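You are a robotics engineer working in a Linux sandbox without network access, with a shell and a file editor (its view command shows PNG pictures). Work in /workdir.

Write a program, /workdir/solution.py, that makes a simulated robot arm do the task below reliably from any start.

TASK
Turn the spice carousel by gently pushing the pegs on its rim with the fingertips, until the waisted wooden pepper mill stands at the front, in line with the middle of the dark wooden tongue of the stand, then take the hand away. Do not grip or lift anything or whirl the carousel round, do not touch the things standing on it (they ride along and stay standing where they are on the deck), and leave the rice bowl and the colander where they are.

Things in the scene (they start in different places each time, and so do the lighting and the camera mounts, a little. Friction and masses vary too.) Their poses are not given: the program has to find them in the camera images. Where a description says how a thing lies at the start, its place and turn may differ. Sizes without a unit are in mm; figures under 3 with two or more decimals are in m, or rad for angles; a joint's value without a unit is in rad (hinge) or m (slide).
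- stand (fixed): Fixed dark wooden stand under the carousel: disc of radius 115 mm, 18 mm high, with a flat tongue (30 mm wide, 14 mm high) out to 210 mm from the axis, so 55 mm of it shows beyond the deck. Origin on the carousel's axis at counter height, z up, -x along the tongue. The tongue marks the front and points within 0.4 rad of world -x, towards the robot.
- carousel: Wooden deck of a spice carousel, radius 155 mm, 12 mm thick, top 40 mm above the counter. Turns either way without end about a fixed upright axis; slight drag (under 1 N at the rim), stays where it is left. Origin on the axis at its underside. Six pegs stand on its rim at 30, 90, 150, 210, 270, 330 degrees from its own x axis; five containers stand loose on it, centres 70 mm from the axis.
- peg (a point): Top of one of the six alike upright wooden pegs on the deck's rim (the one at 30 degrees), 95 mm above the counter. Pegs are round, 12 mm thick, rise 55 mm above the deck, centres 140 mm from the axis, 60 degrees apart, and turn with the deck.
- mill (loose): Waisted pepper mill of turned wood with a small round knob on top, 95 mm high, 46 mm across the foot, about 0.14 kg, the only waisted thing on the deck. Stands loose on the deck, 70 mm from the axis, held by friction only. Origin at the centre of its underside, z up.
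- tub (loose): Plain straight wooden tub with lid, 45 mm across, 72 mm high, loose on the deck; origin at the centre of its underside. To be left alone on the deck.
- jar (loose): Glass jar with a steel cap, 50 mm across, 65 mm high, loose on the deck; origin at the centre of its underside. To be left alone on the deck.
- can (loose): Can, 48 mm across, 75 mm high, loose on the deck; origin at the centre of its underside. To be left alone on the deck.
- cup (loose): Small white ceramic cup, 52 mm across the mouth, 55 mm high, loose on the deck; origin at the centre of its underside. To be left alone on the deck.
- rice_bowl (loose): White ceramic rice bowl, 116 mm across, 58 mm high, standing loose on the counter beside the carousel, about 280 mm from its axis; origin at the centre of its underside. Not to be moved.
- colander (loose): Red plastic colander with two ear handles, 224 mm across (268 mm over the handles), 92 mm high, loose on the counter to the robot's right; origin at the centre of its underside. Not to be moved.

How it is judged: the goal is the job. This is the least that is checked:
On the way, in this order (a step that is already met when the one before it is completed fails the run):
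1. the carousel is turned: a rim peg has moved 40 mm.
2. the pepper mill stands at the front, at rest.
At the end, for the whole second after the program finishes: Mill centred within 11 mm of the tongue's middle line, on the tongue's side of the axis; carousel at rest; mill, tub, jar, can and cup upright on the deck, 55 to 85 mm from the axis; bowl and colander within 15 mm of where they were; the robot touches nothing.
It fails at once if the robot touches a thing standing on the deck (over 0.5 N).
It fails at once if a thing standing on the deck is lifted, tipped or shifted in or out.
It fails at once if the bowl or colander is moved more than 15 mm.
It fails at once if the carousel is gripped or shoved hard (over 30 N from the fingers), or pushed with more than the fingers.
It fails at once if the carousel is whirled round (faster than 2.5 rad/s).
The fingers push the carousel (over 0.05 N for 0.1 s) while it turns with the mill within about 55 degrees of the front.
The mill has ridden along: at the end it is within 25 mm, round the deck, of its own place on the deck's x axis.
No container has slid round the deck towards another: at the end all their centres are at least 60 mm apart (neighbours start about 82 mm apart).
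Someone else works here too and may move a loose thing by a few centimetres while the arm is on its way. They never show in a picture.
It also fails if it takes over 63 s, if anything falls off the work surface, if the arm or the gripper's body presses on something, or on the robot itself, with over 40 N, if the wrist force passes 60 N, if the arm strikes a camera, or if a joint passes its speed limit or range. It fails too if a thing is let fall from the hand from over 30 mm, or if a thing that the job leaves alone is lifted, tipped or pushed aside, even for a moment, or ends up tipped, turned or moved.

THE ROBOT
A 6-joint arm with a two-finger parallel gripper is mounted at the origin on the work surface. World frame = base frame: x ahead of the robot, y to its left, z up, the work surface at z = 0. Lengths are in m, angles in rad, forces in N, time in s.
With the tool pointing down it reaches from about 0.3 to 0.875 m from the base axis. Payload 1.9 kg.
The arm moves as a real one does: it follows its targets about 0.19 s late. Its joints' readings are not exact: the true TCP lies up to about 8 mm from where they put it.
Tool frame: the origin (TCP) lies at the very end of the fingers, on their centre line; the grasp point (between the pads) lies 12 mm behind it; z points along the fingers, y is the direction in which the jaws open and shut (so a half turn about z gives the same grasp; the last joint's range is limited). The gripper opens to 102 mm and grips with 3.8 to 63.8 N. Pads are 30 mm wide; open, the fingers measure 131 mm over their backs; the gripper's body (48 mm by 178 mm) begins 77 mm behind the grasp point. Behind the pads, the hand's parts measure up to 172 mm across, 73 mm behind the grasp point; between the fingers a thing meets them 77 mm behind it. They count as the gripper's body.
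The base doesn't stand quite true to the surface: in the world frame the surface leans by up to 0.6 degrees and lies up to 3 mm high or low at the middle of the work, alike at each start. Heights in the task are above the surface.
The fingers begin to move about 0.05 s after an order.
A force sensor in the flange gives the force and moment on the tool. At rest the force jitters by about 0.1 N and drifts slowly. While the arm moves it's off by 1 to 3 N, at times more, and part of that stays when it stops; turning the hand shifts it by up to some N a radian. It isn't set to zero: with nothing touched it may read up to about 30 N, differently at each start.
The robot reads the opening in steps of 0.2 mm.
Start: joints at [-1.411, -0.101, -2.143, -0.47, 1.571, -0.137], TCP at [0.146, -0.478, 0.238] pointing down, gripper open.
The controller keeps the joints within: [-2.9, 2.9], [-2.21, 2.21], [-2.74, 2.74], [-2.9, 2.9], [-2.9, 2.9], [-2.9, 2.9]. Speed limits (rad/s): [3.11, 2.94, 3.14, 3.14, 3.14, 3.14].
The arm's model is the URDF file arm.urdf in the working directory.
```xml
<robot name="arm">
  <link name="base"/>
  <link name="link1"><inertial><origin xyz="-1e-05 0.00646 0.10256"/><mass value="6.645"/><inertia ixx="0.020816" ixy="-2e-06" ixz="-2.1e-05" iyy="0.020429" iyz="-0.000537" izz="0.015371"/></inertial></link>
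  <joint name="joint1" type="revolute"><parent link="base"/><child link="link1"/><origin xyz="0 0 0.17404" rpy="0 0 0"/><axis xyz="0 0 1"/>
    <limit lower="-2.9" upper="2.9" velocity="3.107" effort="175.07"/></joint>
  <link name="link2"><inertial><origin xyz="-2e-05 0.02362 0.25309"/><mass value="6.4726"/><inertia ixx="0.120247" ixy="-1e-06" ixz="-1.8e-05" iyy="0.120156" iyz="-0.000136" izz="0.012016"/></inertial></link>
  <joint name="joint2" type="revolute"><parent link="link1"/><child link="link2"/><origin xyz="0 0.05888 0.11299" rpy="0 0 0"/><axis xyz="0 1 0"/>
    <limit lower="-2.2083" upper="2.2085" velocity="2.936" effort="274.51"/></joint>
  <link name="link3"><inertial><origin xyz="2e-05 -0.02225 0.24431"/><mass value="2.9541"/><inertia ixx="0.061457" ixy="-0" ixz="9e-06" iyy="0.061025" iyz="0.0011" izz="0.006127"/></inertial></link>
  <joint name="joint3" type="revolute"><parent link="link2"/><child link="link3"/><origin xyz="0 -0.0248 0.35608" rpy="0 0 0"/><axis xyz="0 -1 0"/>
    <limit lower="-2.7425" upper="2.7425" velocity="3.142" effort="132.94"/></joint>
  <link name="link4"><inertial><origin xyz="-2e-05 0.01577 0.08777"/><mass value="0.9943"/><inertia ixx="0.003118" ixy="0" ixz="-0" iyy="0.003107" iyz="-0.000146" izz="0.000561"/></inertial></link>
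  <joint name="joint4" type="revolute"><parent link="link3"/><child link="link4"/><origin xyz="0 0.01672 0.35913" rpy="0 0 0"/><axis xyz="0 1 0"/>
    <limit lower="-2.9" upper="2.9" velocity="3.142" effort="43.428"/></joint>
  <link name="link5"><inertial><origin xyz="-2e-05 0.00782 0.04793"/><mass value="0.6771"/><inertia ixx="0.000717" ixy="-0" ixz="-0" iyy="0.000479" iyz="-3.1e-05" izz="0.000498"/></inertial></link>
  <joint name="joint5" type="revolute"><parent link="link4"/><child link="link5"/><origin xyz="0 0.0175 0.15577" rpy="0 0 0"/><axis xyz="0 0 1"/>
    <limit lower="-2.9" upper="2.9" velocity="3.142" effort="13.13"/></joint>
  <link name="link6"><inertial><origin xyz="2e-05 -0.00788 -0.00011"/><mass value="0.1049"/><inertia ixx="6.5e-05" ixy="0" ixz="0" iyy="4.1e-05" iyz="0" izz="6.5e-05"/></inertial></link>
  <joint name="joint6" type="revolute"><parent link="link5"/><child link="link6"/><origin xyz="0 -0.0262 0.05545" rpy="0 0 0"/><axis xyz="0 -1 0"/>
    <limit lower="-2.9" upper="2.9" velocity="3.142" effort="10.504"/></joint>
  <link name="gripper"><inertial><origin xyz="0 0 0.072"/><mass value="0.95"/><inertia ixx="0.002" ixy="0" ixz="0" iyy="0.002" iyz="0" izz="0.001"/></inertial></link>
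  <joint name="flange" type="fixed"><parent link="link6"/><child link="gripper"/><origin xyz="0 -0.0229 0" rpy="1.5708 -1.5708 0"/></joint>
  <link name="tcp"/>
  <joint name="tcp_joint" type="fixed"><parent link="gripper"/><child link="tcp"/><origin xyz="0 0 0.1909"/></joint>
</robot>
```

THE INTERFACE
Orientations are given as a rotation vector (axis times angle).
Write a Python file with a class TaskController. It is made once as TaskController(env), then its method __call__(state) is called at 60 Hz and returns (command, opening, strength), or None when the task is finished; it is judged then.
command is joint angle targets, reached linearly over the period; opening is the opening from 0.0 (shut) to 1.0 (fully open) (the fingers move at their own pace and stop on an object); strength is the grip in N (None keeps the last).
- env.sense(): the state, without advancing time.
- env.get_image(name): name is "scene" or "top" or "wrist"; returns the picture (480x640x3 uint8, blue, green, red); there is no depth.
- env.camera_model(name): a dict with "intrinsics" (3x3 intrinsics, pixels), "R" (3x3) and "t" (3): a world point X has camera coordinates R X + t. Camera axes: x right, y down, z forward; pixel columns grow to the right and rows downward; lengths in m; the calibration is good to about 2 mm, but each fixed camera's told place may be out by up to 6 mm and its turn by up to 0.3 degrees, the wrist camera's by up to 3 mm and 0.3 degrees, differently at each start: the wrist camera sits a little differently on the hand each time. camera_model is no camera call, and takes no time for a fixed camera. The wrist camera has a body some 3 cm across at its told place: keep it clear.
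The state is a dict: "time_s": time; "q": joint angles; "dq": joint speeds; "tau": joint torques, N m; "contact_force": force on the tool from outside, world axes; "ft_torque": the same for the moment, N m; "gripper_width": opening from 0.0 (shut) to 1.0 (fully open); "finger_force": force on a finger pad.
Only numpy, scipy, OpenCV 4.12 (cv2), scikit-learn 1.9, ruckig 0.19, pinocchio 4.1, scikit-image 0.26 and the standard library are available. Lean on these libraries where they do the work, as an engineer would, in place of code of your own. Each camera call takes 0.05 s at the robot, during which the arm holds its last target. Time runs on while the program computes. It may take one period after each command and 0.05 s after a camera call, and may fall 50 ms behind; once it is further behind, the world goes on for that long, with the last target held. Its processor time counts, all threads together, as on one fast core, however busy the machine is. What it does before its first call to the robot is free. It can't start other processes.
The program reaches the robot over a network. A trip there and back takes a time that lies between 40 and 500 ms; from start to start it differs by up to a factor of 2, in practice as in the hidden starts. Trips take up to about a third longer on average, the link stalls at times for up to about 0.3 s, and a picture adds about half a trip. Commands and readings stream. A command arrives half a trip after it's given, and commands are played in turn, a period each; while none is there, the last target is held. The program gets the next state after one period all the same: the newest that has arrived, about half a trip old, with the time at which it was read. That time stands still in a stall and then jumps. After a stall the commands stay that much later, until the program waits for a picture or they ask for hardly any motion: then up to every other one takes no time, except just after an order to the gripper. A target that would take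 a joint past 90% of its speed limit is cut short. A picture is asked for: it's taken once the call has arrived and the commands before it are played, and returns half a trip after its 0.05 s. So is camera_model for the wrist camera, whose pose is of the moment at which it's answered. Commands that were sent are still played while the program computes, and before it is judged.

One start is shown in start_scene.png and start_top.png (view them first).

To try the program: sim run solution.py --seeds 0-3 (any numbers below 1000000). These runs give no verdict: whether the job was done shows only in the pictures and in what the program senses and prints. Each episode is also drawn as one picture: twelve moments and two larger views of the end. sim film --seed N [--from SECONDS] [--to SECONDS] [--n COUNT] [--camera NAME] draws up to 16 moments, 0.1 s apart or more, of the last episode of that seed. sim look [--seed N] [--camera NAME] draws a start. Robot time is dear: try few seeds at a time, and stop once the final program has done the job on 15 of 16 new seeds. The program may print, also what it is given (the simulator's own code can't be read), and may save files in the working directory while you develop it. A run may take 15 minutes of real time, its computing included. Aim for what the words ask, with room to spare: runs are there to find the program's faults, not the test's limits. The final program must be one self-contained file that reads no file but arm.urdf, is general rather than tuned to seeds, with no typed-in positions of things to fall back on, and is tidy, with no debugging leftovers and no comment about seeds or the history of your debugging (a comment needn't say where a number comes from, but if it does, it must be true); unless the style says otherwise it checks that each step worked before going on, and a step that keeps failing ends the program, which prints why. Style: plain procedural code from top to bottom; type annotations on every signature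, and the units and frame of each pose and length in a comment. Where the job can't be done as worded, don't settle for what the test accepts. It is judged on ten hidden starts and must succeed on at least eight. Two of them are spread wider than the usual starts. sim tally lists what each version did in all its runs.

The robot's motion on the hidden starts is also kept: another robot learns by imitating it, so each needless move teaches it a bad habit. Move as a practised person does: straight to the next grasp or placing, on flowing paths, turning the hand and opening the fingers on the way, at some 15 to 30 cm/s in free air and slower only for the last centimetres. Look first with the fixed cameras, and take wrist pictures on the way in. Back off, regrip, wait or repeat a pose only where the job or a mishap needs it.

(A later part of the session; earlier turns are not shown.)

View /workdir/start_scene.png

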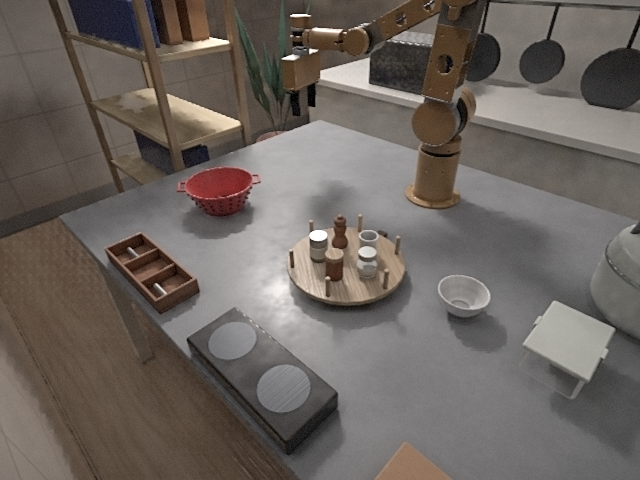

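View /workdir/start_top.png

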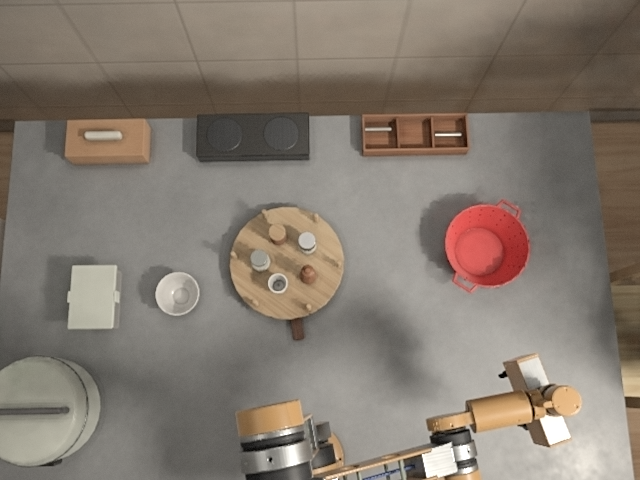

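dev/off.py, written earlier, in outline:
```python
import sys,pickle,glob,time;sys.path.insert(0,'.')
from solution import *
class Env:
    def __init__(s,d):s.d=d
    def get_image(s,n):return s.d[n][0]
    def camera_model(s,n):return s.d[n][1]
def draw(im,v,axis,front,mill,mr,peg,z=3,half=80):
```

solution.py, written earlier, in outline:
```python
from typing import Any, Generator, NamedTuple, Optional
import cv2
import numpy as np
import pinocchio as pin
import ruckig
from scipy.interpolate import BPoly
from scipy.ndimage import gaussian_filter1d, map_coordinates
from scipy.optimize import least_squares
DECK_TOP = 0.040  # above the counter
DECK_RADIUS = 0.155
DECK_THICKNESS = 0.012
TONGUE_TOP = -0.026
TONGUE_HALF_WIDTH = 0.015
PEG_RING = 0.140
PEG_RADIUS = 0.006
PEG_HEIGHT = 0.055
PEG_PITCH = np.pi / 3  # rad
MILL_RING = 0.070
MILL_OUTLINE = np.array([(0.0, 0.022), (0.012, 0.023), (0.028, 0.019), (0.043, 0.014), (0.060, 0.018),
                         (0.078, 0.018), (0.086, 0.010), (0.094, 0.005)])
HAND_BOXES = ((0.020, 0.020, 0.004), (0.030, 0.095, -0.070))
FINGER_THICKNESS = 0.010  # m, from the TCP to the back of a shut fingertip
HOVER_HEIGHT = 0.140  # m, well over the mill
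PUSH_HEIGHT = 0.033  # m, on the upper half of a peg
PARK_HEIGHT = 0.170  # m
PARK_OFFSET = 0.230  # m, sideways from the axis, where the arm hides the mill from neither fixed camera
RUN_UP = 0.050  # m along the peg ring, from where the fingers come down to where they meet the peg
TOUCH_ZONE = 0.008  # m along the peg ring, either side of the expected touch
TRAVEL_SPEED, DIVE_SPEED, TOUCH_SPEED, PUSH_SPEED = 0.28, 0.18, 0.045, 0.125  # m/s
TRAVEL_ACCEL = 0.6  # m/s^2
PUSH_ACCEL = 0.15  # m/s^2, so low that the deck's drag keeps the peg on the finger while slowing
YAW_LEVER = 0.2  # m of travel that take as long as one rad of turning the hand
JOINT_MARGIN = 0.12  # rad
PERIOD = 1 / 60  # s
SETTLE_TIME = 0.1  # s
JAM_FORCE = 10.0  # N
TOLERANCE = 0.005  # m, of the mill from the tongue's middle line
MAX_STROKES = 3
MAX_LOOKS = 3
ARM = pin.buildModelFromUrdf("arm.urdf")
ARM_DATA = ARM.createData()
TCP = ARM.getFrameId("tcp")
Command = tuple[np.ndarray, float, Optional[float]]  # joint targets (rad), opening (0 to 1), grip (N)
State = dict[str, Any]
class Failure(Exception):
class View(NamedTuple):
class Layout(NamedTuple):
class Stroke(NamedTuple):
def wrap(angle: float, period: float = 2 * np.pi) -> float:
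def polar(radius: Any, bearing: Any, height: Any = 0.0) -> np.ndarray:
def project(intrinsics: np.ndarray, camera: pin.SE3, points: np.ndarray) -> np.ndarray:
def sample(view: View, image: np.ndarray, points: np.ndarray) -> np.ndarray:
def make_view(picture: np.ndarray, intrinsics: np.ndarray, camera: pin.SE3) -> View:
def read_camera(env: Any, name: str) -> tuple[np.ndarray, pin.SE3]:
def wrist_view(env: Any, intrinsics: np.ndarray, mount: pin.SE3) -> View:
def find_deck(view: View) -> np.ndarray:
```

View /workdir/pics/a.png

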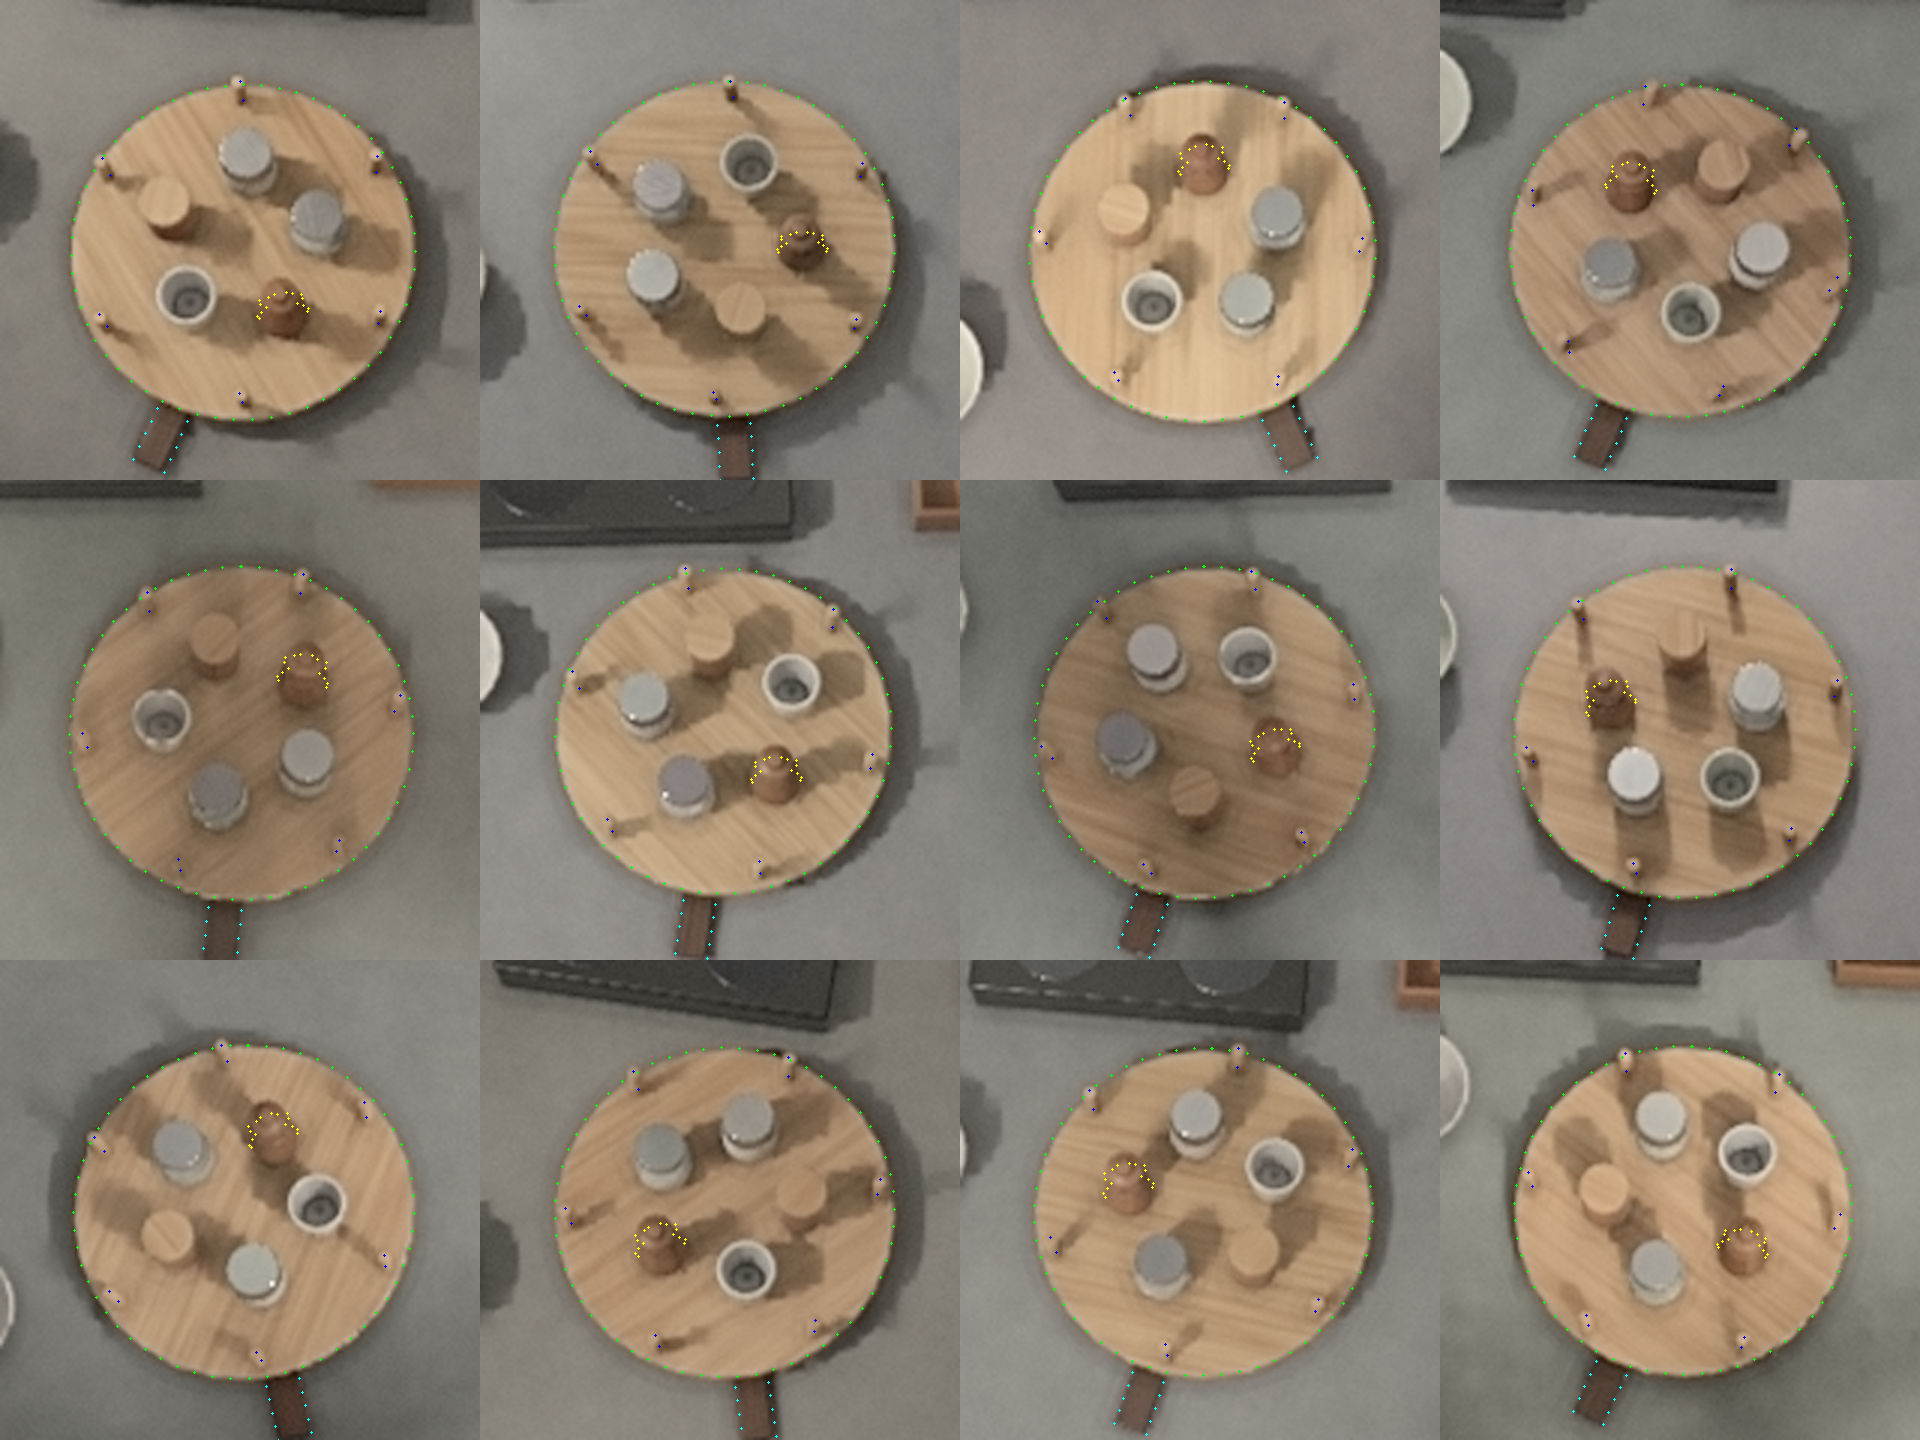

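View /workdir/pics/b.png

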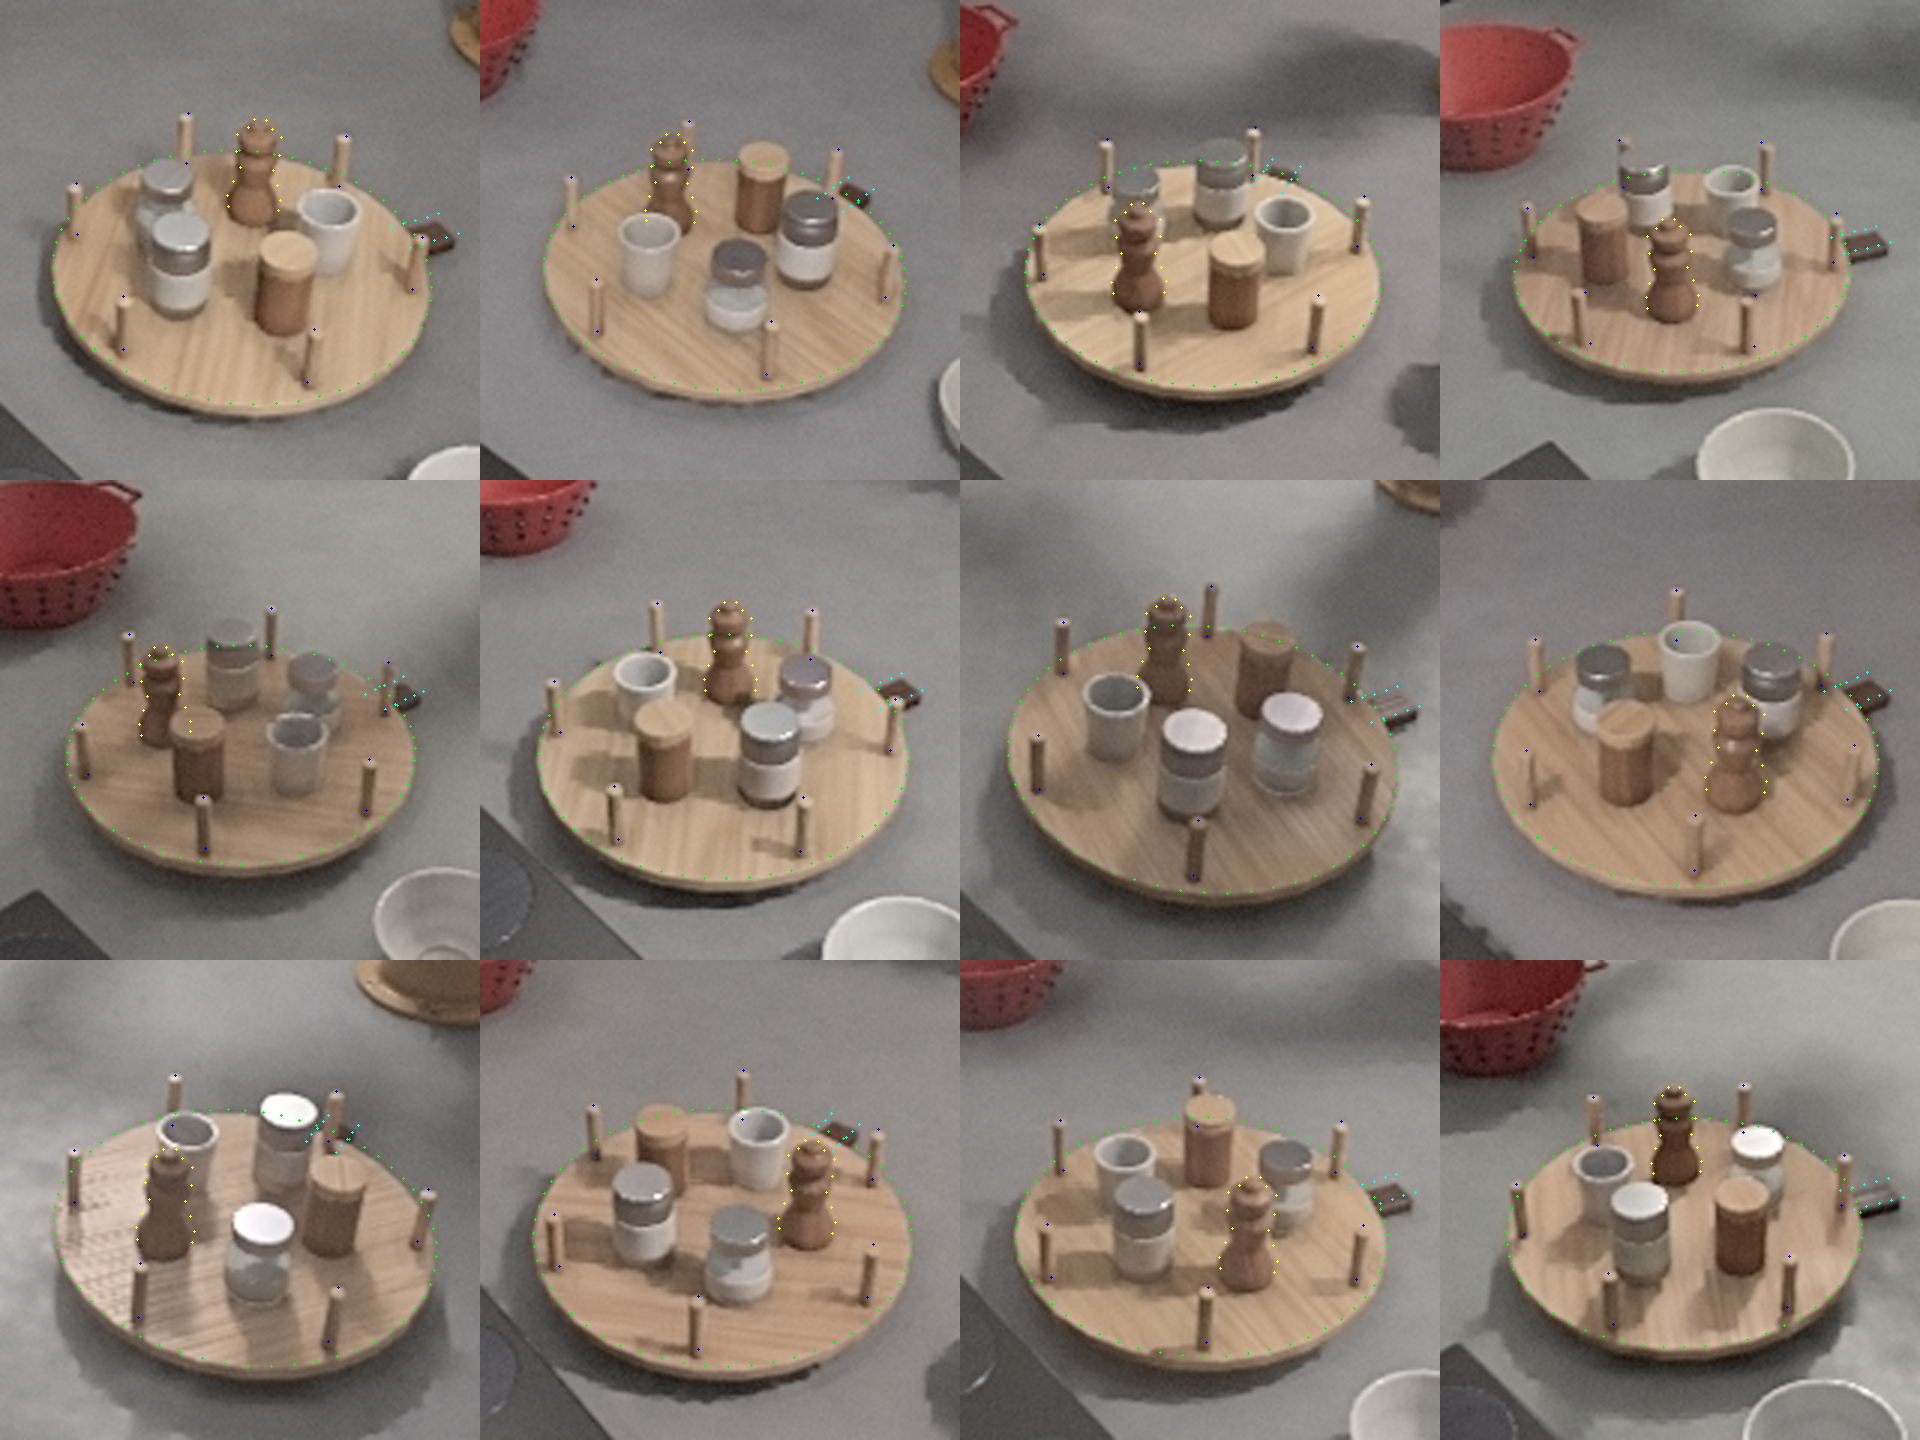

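```bash
cd /workdir; mkdir -p runs; cat > dev/wrap.py <<'E'


import pickle as _p, os as _os
class _Env:
    def __init__(s,e): s.e=e; s.pics=[]
    def sense(s): return s.e.sense()
    def camera_model(s,n):
        m=s.e.camera_model(n); s.models[n]=m if n!='wrist' or n not in s.models else s.models[n]; return m
    def get_image(s,n):
        im=s.e.get_image(n); s.pics.append((n,im,s.e.sense())); return im
_TC=TaskController; _refine=refine; _LOG=[]
def refine(env,i,m,s):
    r=_refine(env,i,m,s); _LOG.append((tuple(s),tuple(r)))
    print('t %.2f refine d_axis'%env.sense()['time_s'],np.round((r.axis-s.axis)*1000,1),'d_peg %.1f sweep %.0f sense %d peg %.0f twist %.0f'%(np.degrees(r.peg-s.peg),np.degrees(r.sweep),r.sense,np.degrees(r.peg),np.degrees(r.twist)));return r
class TaskController:
    def __init__(s,env):
        s.env=_Env(env); s.env.models={}; s.c=_TC(s.env); s.log=[]
    def __call__(s,st):
        c=s.c(st); s.log.append((st,c))
        if c is None:
            k=len(_os.listdir('runs')); print('saved',k)
            _p.dump(dict(pics=s.env.pics,models=s.env.models,log=s.log,strokes=_LOG),open(f'runs/r_{k:03d}.pkl','wb'))
        return c
E
cat solution.py dev/wrap.py > dev/logged.py; sim run dev/logged.py --seeds 2-3; ls pics
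```

```text
seed 2: ran (9.76 s, 0.28 s of it while the program computed)
  peaks (forces smoothed over 0.04 s; joint_speed as a share of its limit): {'wrist_N': 1.45, 'joint_speed': 0.36}
  printed:
    t 3.38 refine d_axis [ 4.8 -6.7  0.7] d_peg 1.2 sweep 55 sense -1 peg -173 twist 180
    The mill stands +3.0 mm from the tongue's middle line.
    saved 1
seed 3: ran (10.63 s, 0.27 s of it while the program computed)
  peaks (forces smoothed over 0.04 s; joint_speed as a share of its limit): {'wrist_N': 1.46, 'joint_speed': 0.28}
  printed:
    t 3.69 refine d_axis [7.6 1.9 2.6] d_peg 1.0 sweep 83 sense -1 peg 119 twist -180
    The mill stands +2.4 mm from the tongue's middle line.
    saved 0
seed 2 drawn, picture: /workdir/pics/film_14_2.png
seed 3 drawn, picture: /workdir/pics/film_14_3.png
2 run
a.png
b.png
film_14_2.png
film_14_3.png
look_10.png
look_11.png
look_12.png
look_13.png
look_14.png
look_15.png
look_16.png
look_17.png
look_18.png
look_9.png
lt_1.png
lt_2.png
lt_3.png
lt_4.png
lt_5.png
lt_6.png
lt_7.png
lt_8.png
lt_all.png
```

View /workdir/pics/film_14_3.png

```bash
cd /workdir; cat > dev/show.py <<'E'
import sys,pickle,glob;sys.path.insert(0,'.');sys.path.insert(0,'dev')
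from solution import *
from off import draw
np.set_printoptions(precision=4,suppress=True)
class Env:
    def __init__(s,d,i=0):s.d=d;s.i=i
    def get_image(s,n):
        while s.d['pics'][s.i%len(s.d['pics'])][0]!=n:s.i+=1
        p=s.d['pics'][s.i%len(s.d['pics'])];s.st=p[2];s.im=p[1];s.i+=1;return p[1]
    def sense(s):return s.st
    def camera_model(s,n):return s.d['models'][n]
if __name__=='__main__':
  rows=[]
  for f in sys.argv[1:]:
    d=pickle.load(open(f,'rb'));e=Env(d);L=survey(e,None)
    K,cam=read_camera(e,'wrist');mount=tcp_frame(d['log'][0][0]['q']).actInv(cam)
    v=wrist_view(e,K,mount);o=e.im.copy();o[np.isnan(v.red)]//=2
    s=refine(Env(d),K,mount,Stroke(*d['strokes'][0][0]))
    def P(p,col):
        for u in project(K,v.camera,p).reshape(-1,2): cv2.circle(o,tuple(np.round(u).astype(int)),1,col,-1)
    P(s.axis+polar(.155,np.linspace(0,6.28,90)),(0,255,0));P(s.axis+polar(.14,s.peg+np.arange(6)*PEG_PITCH,np.array([[0],[.055]])),(255,0,0))
    P(s.axis+polar(.07,L.mill+s.peg-d['strokes'][0][0][1],.095),(0,255,255))
    for sg in(-1,1):P(s.axis+polar(np.linspace(.16,.21,5),L.front,TONGUE_TOP)+polar(sg*.015,L.front+np.pi/2),(255,255,0))
    e=Env(d,len(d['pics'])-2);L2=survey(e,L);row=[o]
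    for i,n in enumerate(('top','scene')):
        im=d['pics'][-2+i][1];row.append(draw(im,make_view(im,*read_camera(e,n)),L.axes[i],L.front,L2.mill,L2.mill_ring,L2.peg,z=2,half=120))
    rows.append(np.hstack(row))
  cv2.imwrite('pics/a.png',np.vstack(rows))
E
python3 dev/show.py runs/r_000.pkl runs/r_001.pkl
```

View /workdir/pics/a.png

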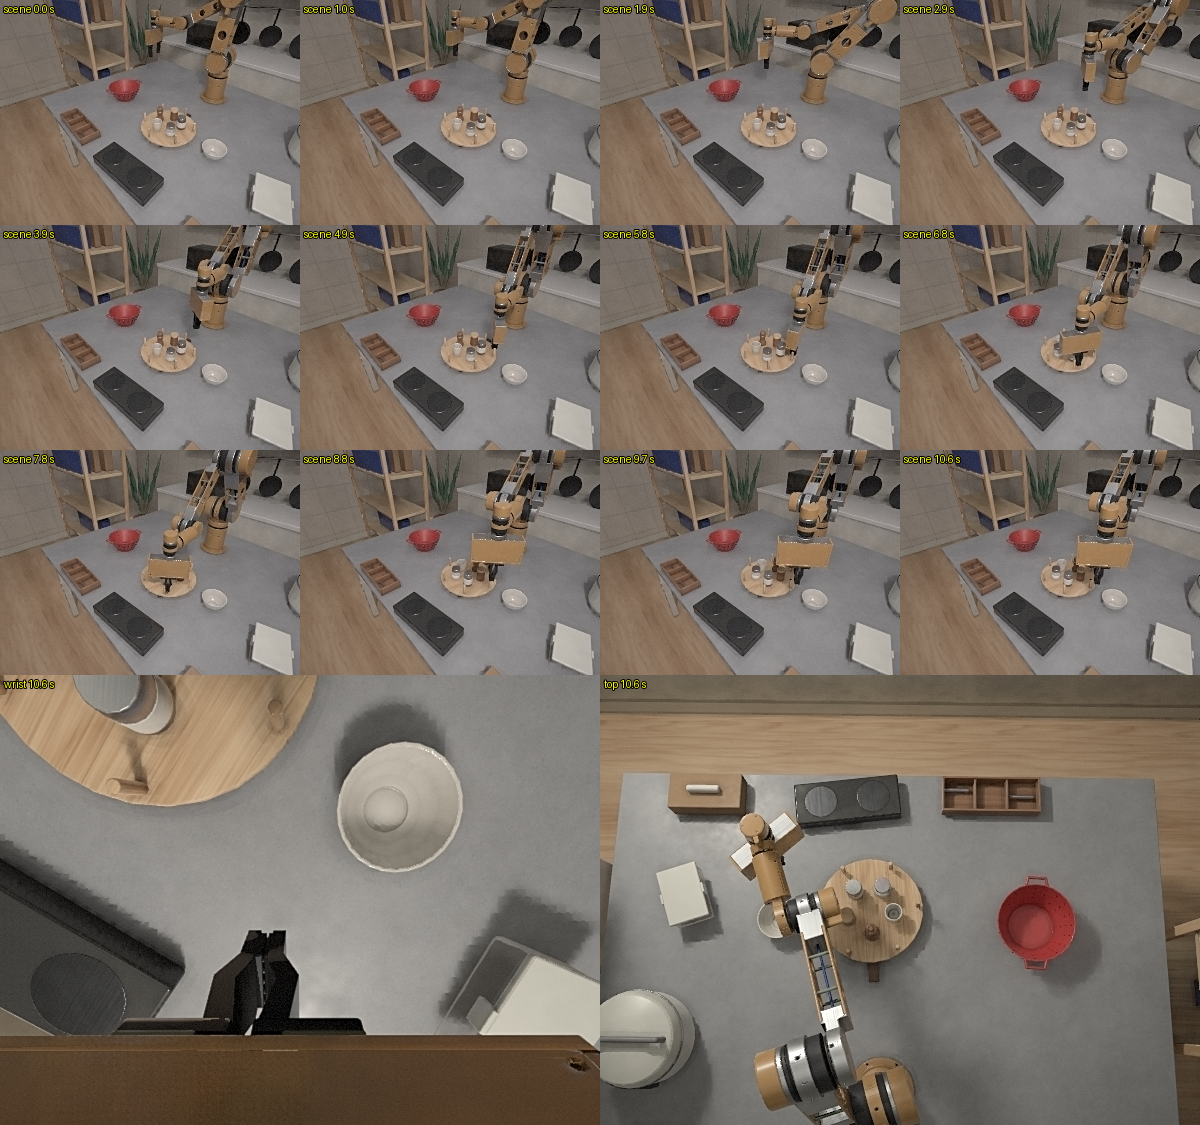

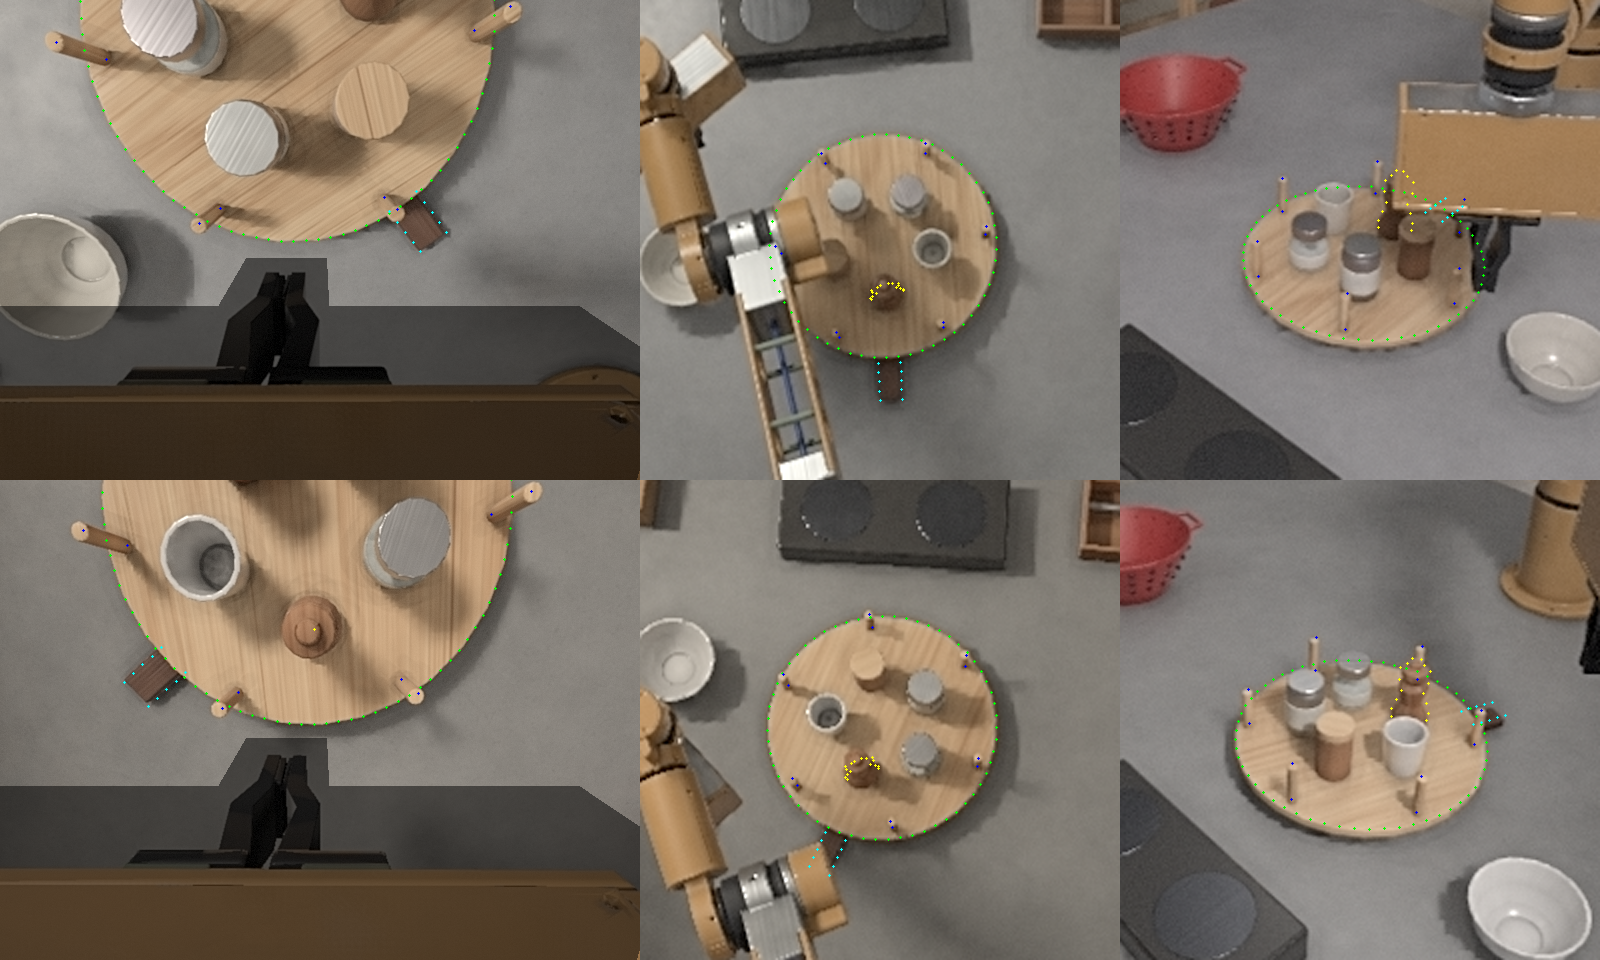

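```bash
cd /workdir; cat > dev/bias.py <<'E'
import sys,pickle,glob;sys.path.insert(0,'.');sys.path.insert(0,'dev')
import solution as S
from solution import *
from off import Env
np.set_printoptions(precision=1,suppress=True,linewidth=200)
def mill1(v,ax,near):
    b,r=np.meshgrid(near+np.arange(-.3,.3,0.003),MILL_RING+np.arange(-0.02,0.02,0.0005));feet=polar(r,b)
    sc=mill_likeness(v,ax+polar(.07,near),ax+feet);return b.flat[sc.argmax()],r.flat[sc.argmax()],sc.max()
def peg(v,a,n):
    try:return find_peg(v,a,n)
    except Failure:return np.nan
for th in (0.012,0.006,0.0):
  R=[]
  for f in sorted(glob.glob('data/s_*')):
    S.DECK_THICKNESS=th
    d=pickle.load(open(f,'rb'));e=Env(d);L=survey(e,None)
    V=[make_view(d[n][0],*read_camera(e,n)) for n in('top','scene')]
    mt=mill1(V[0],L.axes[0],L.mill);ms=mill1(V[1],L.axes[1],L.mill)
    pt=peg(V[0],L.axes[0],L.peg);ref=L.peg-np.pi/6
    dv=(polar(ms[1],ms[0])-polar(mt[1],mt[0]))*1000
    R.append([*np.degrees([L.mill-ref,mt[0]-ref,ms[0]-ref,pt-L.peg]),mt[1]*1000,ms[1]*1000,dv[0],dv[1],mt[2]*100,ms[2]*100])
  R=np.array(R);print(th,'both top scene pegtop | rt rs | dx dy | st ss');print(R);print(np.nanmean(R,0),np.nanstd(R,0))
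E
python3 dev/bias.py; python3 - <<'E'
import pickle,cv2,numpy as np
d=pickle.load(open('/workdir/runs/r_001.pkl','rb'))
cv2.imwrite('/workdir/pics/b.png',cv2.resize(d['pics'][2][1][:340,40:580],None,fx=3,fy=3,interpolation=cv2.INTER_CUBIC))
E
```

View /workdir/pics/b.png

```text
0.012 both top scene pegtop | rt rs | dx dy | st ss
[[ 0.5  0.7  1.   1.  76.  58.5 14.3 10.1  1.5  1.1]
 [-1.7 -4.  -0.4  0.7 74.  69.   4.8  4.7  1.5  7.1]
 [ 0.8  0.6  4.2  0.5 69.  77.5  8.7  4.2  1.2  1.6]
 [-3.2 -1.7 -4.8 -2.5 64.5 76.5 11.5  5.1  1.4  1. ]
 [ 1.   0.1  1.3  1.5 68.5 72.   3.3 -1.9  0.6  1.7]
 [-0.2 -0.6  1.6  2.  73.5 64.5  8.4  4.2  1.6  1.1]
 [-0.7 -0.6  1.3 -0.5 72.5 67.5  3.9  3.9  0.9  0.8]
 [ 2.   2.3 -3.5  0.  68.5 75.5  8.8  5.1  0.9  0.5]
 [ 0.  -0.3  3.6 -0.2 68.  75.   8.3  2.1  0.9  0.3]
 [-2.   2.6 -8.9 -0.8 69.5 67.5 12.2  6.7  1.1  1.3]
 [ 0.   1.7 -5.2  0.7 66.5 74.5  9.9  6.   0.7  0.7]
 [-0.5 -0.8  1.6 -0.2 68.  60.5  6.5  4.6  1.6  1.5]]
[-0.4  0.  -0.7  0.2 69.9 69.9  8.4  4.6  1.2  1.6] [1.4 1.7 3.8 1.1 3.2 6.1 3.2 2.7 0.3 1.7]
0.006 both top scene pegtop | rt rs | dx dy | st ss
[[ 0.5  0.7  1.7  1.  76.  63.5 10.7  6.5  1.5  1.2]
 [-3.3 -3.1 -6.   0.2 73.5 76.5 -4.1 -2.6  1.5  8.1]
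 [ 0.8 -1.5  0.2  0.5 70.  73.5  3.7  1.8  1.2  1.7]
 [-0.7  0.3 -2.5  0.  64.5 72.5  8.2  2.8  1.4  1. ]
 [ 0.   0.2 -2.4  1.5 68.5 72.  -0.5 -4.7  0.6  1.7]
 [-0.5 -0.3  1.4  1.8 72.5 70.   3.3  0.2  1.6  1.2]
 [ 0.   0.3  0.9 -0.8 72.  68.5  1.8  3.1  0.9  0.9]
 [ 0.8  4.7 -1.5 -1.  67.5 69.5  7.6  0.7  0.9  0.5]
 [ 0.   0.   1.4 -0.2 68.5 70.   2.   1.   0.9  0.3]
 [-0.5  2.4 -4.5  2.5 69.5 66.5  8.2  2.7  1.   1.3]
 [-0.7  1.  -3.   1.2 66.5 70.   5.3  2.5  0.7  0.7]
 [-0.5 -0.2  0.5 -0.2 67.5 66.   1.5  0.8  1.7  1.7]]
[-0.4  0.4 -1.1  0.5 69.7 69.9  4.   1.2  1.2  1.7] [1.  1.8 2.4 1.  3.1 3.4 4.1 2.7 0.3 2. ]
0.0 both top scene pegtop | rt rs | dx dy | st ss
[[  0.5   1.7   2.    1.   73.5  67.    5.4   3.6   1.5   1.2]
 [ -6.   -3.9 -10.3  -0.8  73.5  79.5  -9.2  -4.8   1.6   8.5]
 [  1.    0.8   0.1   1.3  70.5  72.5   1.9  -1.    1.2   1.8]
 [ -0.5   0.   -3.3   0.   68.5  66.5   1.   -4.2   1.4   1. ]
 [  0.2   0.4  -6.1   1.5  69.   74.   -3.9  -8.7   0.6   1.9]
 [ -0.2   0.3   2.    2.2  72.   73.    0.8  -2.3   1.5   1.3]
 [  0.    0.3  -0.5  -1.   71.5  71.   -0.8   0.8   0.9   1.1]
 [  0.5   1.5  -0.7  -2.2  68.   66.    2.2  -2.4   1.    0.5]
 [  0.    0.3  -1.5  -0.2  69.   69.5  -0.4  -2.3   0.9   0.3]
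 [  1.2   1.3  -1.7   2.   69.   66.    4.6  -0.1   1.1   1.4]
 [  0.5   0.3   0.3   1.2  67.   68.    0.2   1.    0.8   0.7]
 [ -0.7  -0.2   0.8  -0.2  67.5  68.    0.7  -1.1   1.7   1.9]]
[-0.3  0.2 -1.6  0.4 69.9 70.1  0.2 -1.8  1.2  1.8] [1.8 1.4 3.4 1.3 2.1 3.9 3.7 3.1 0.3 2.1]
```

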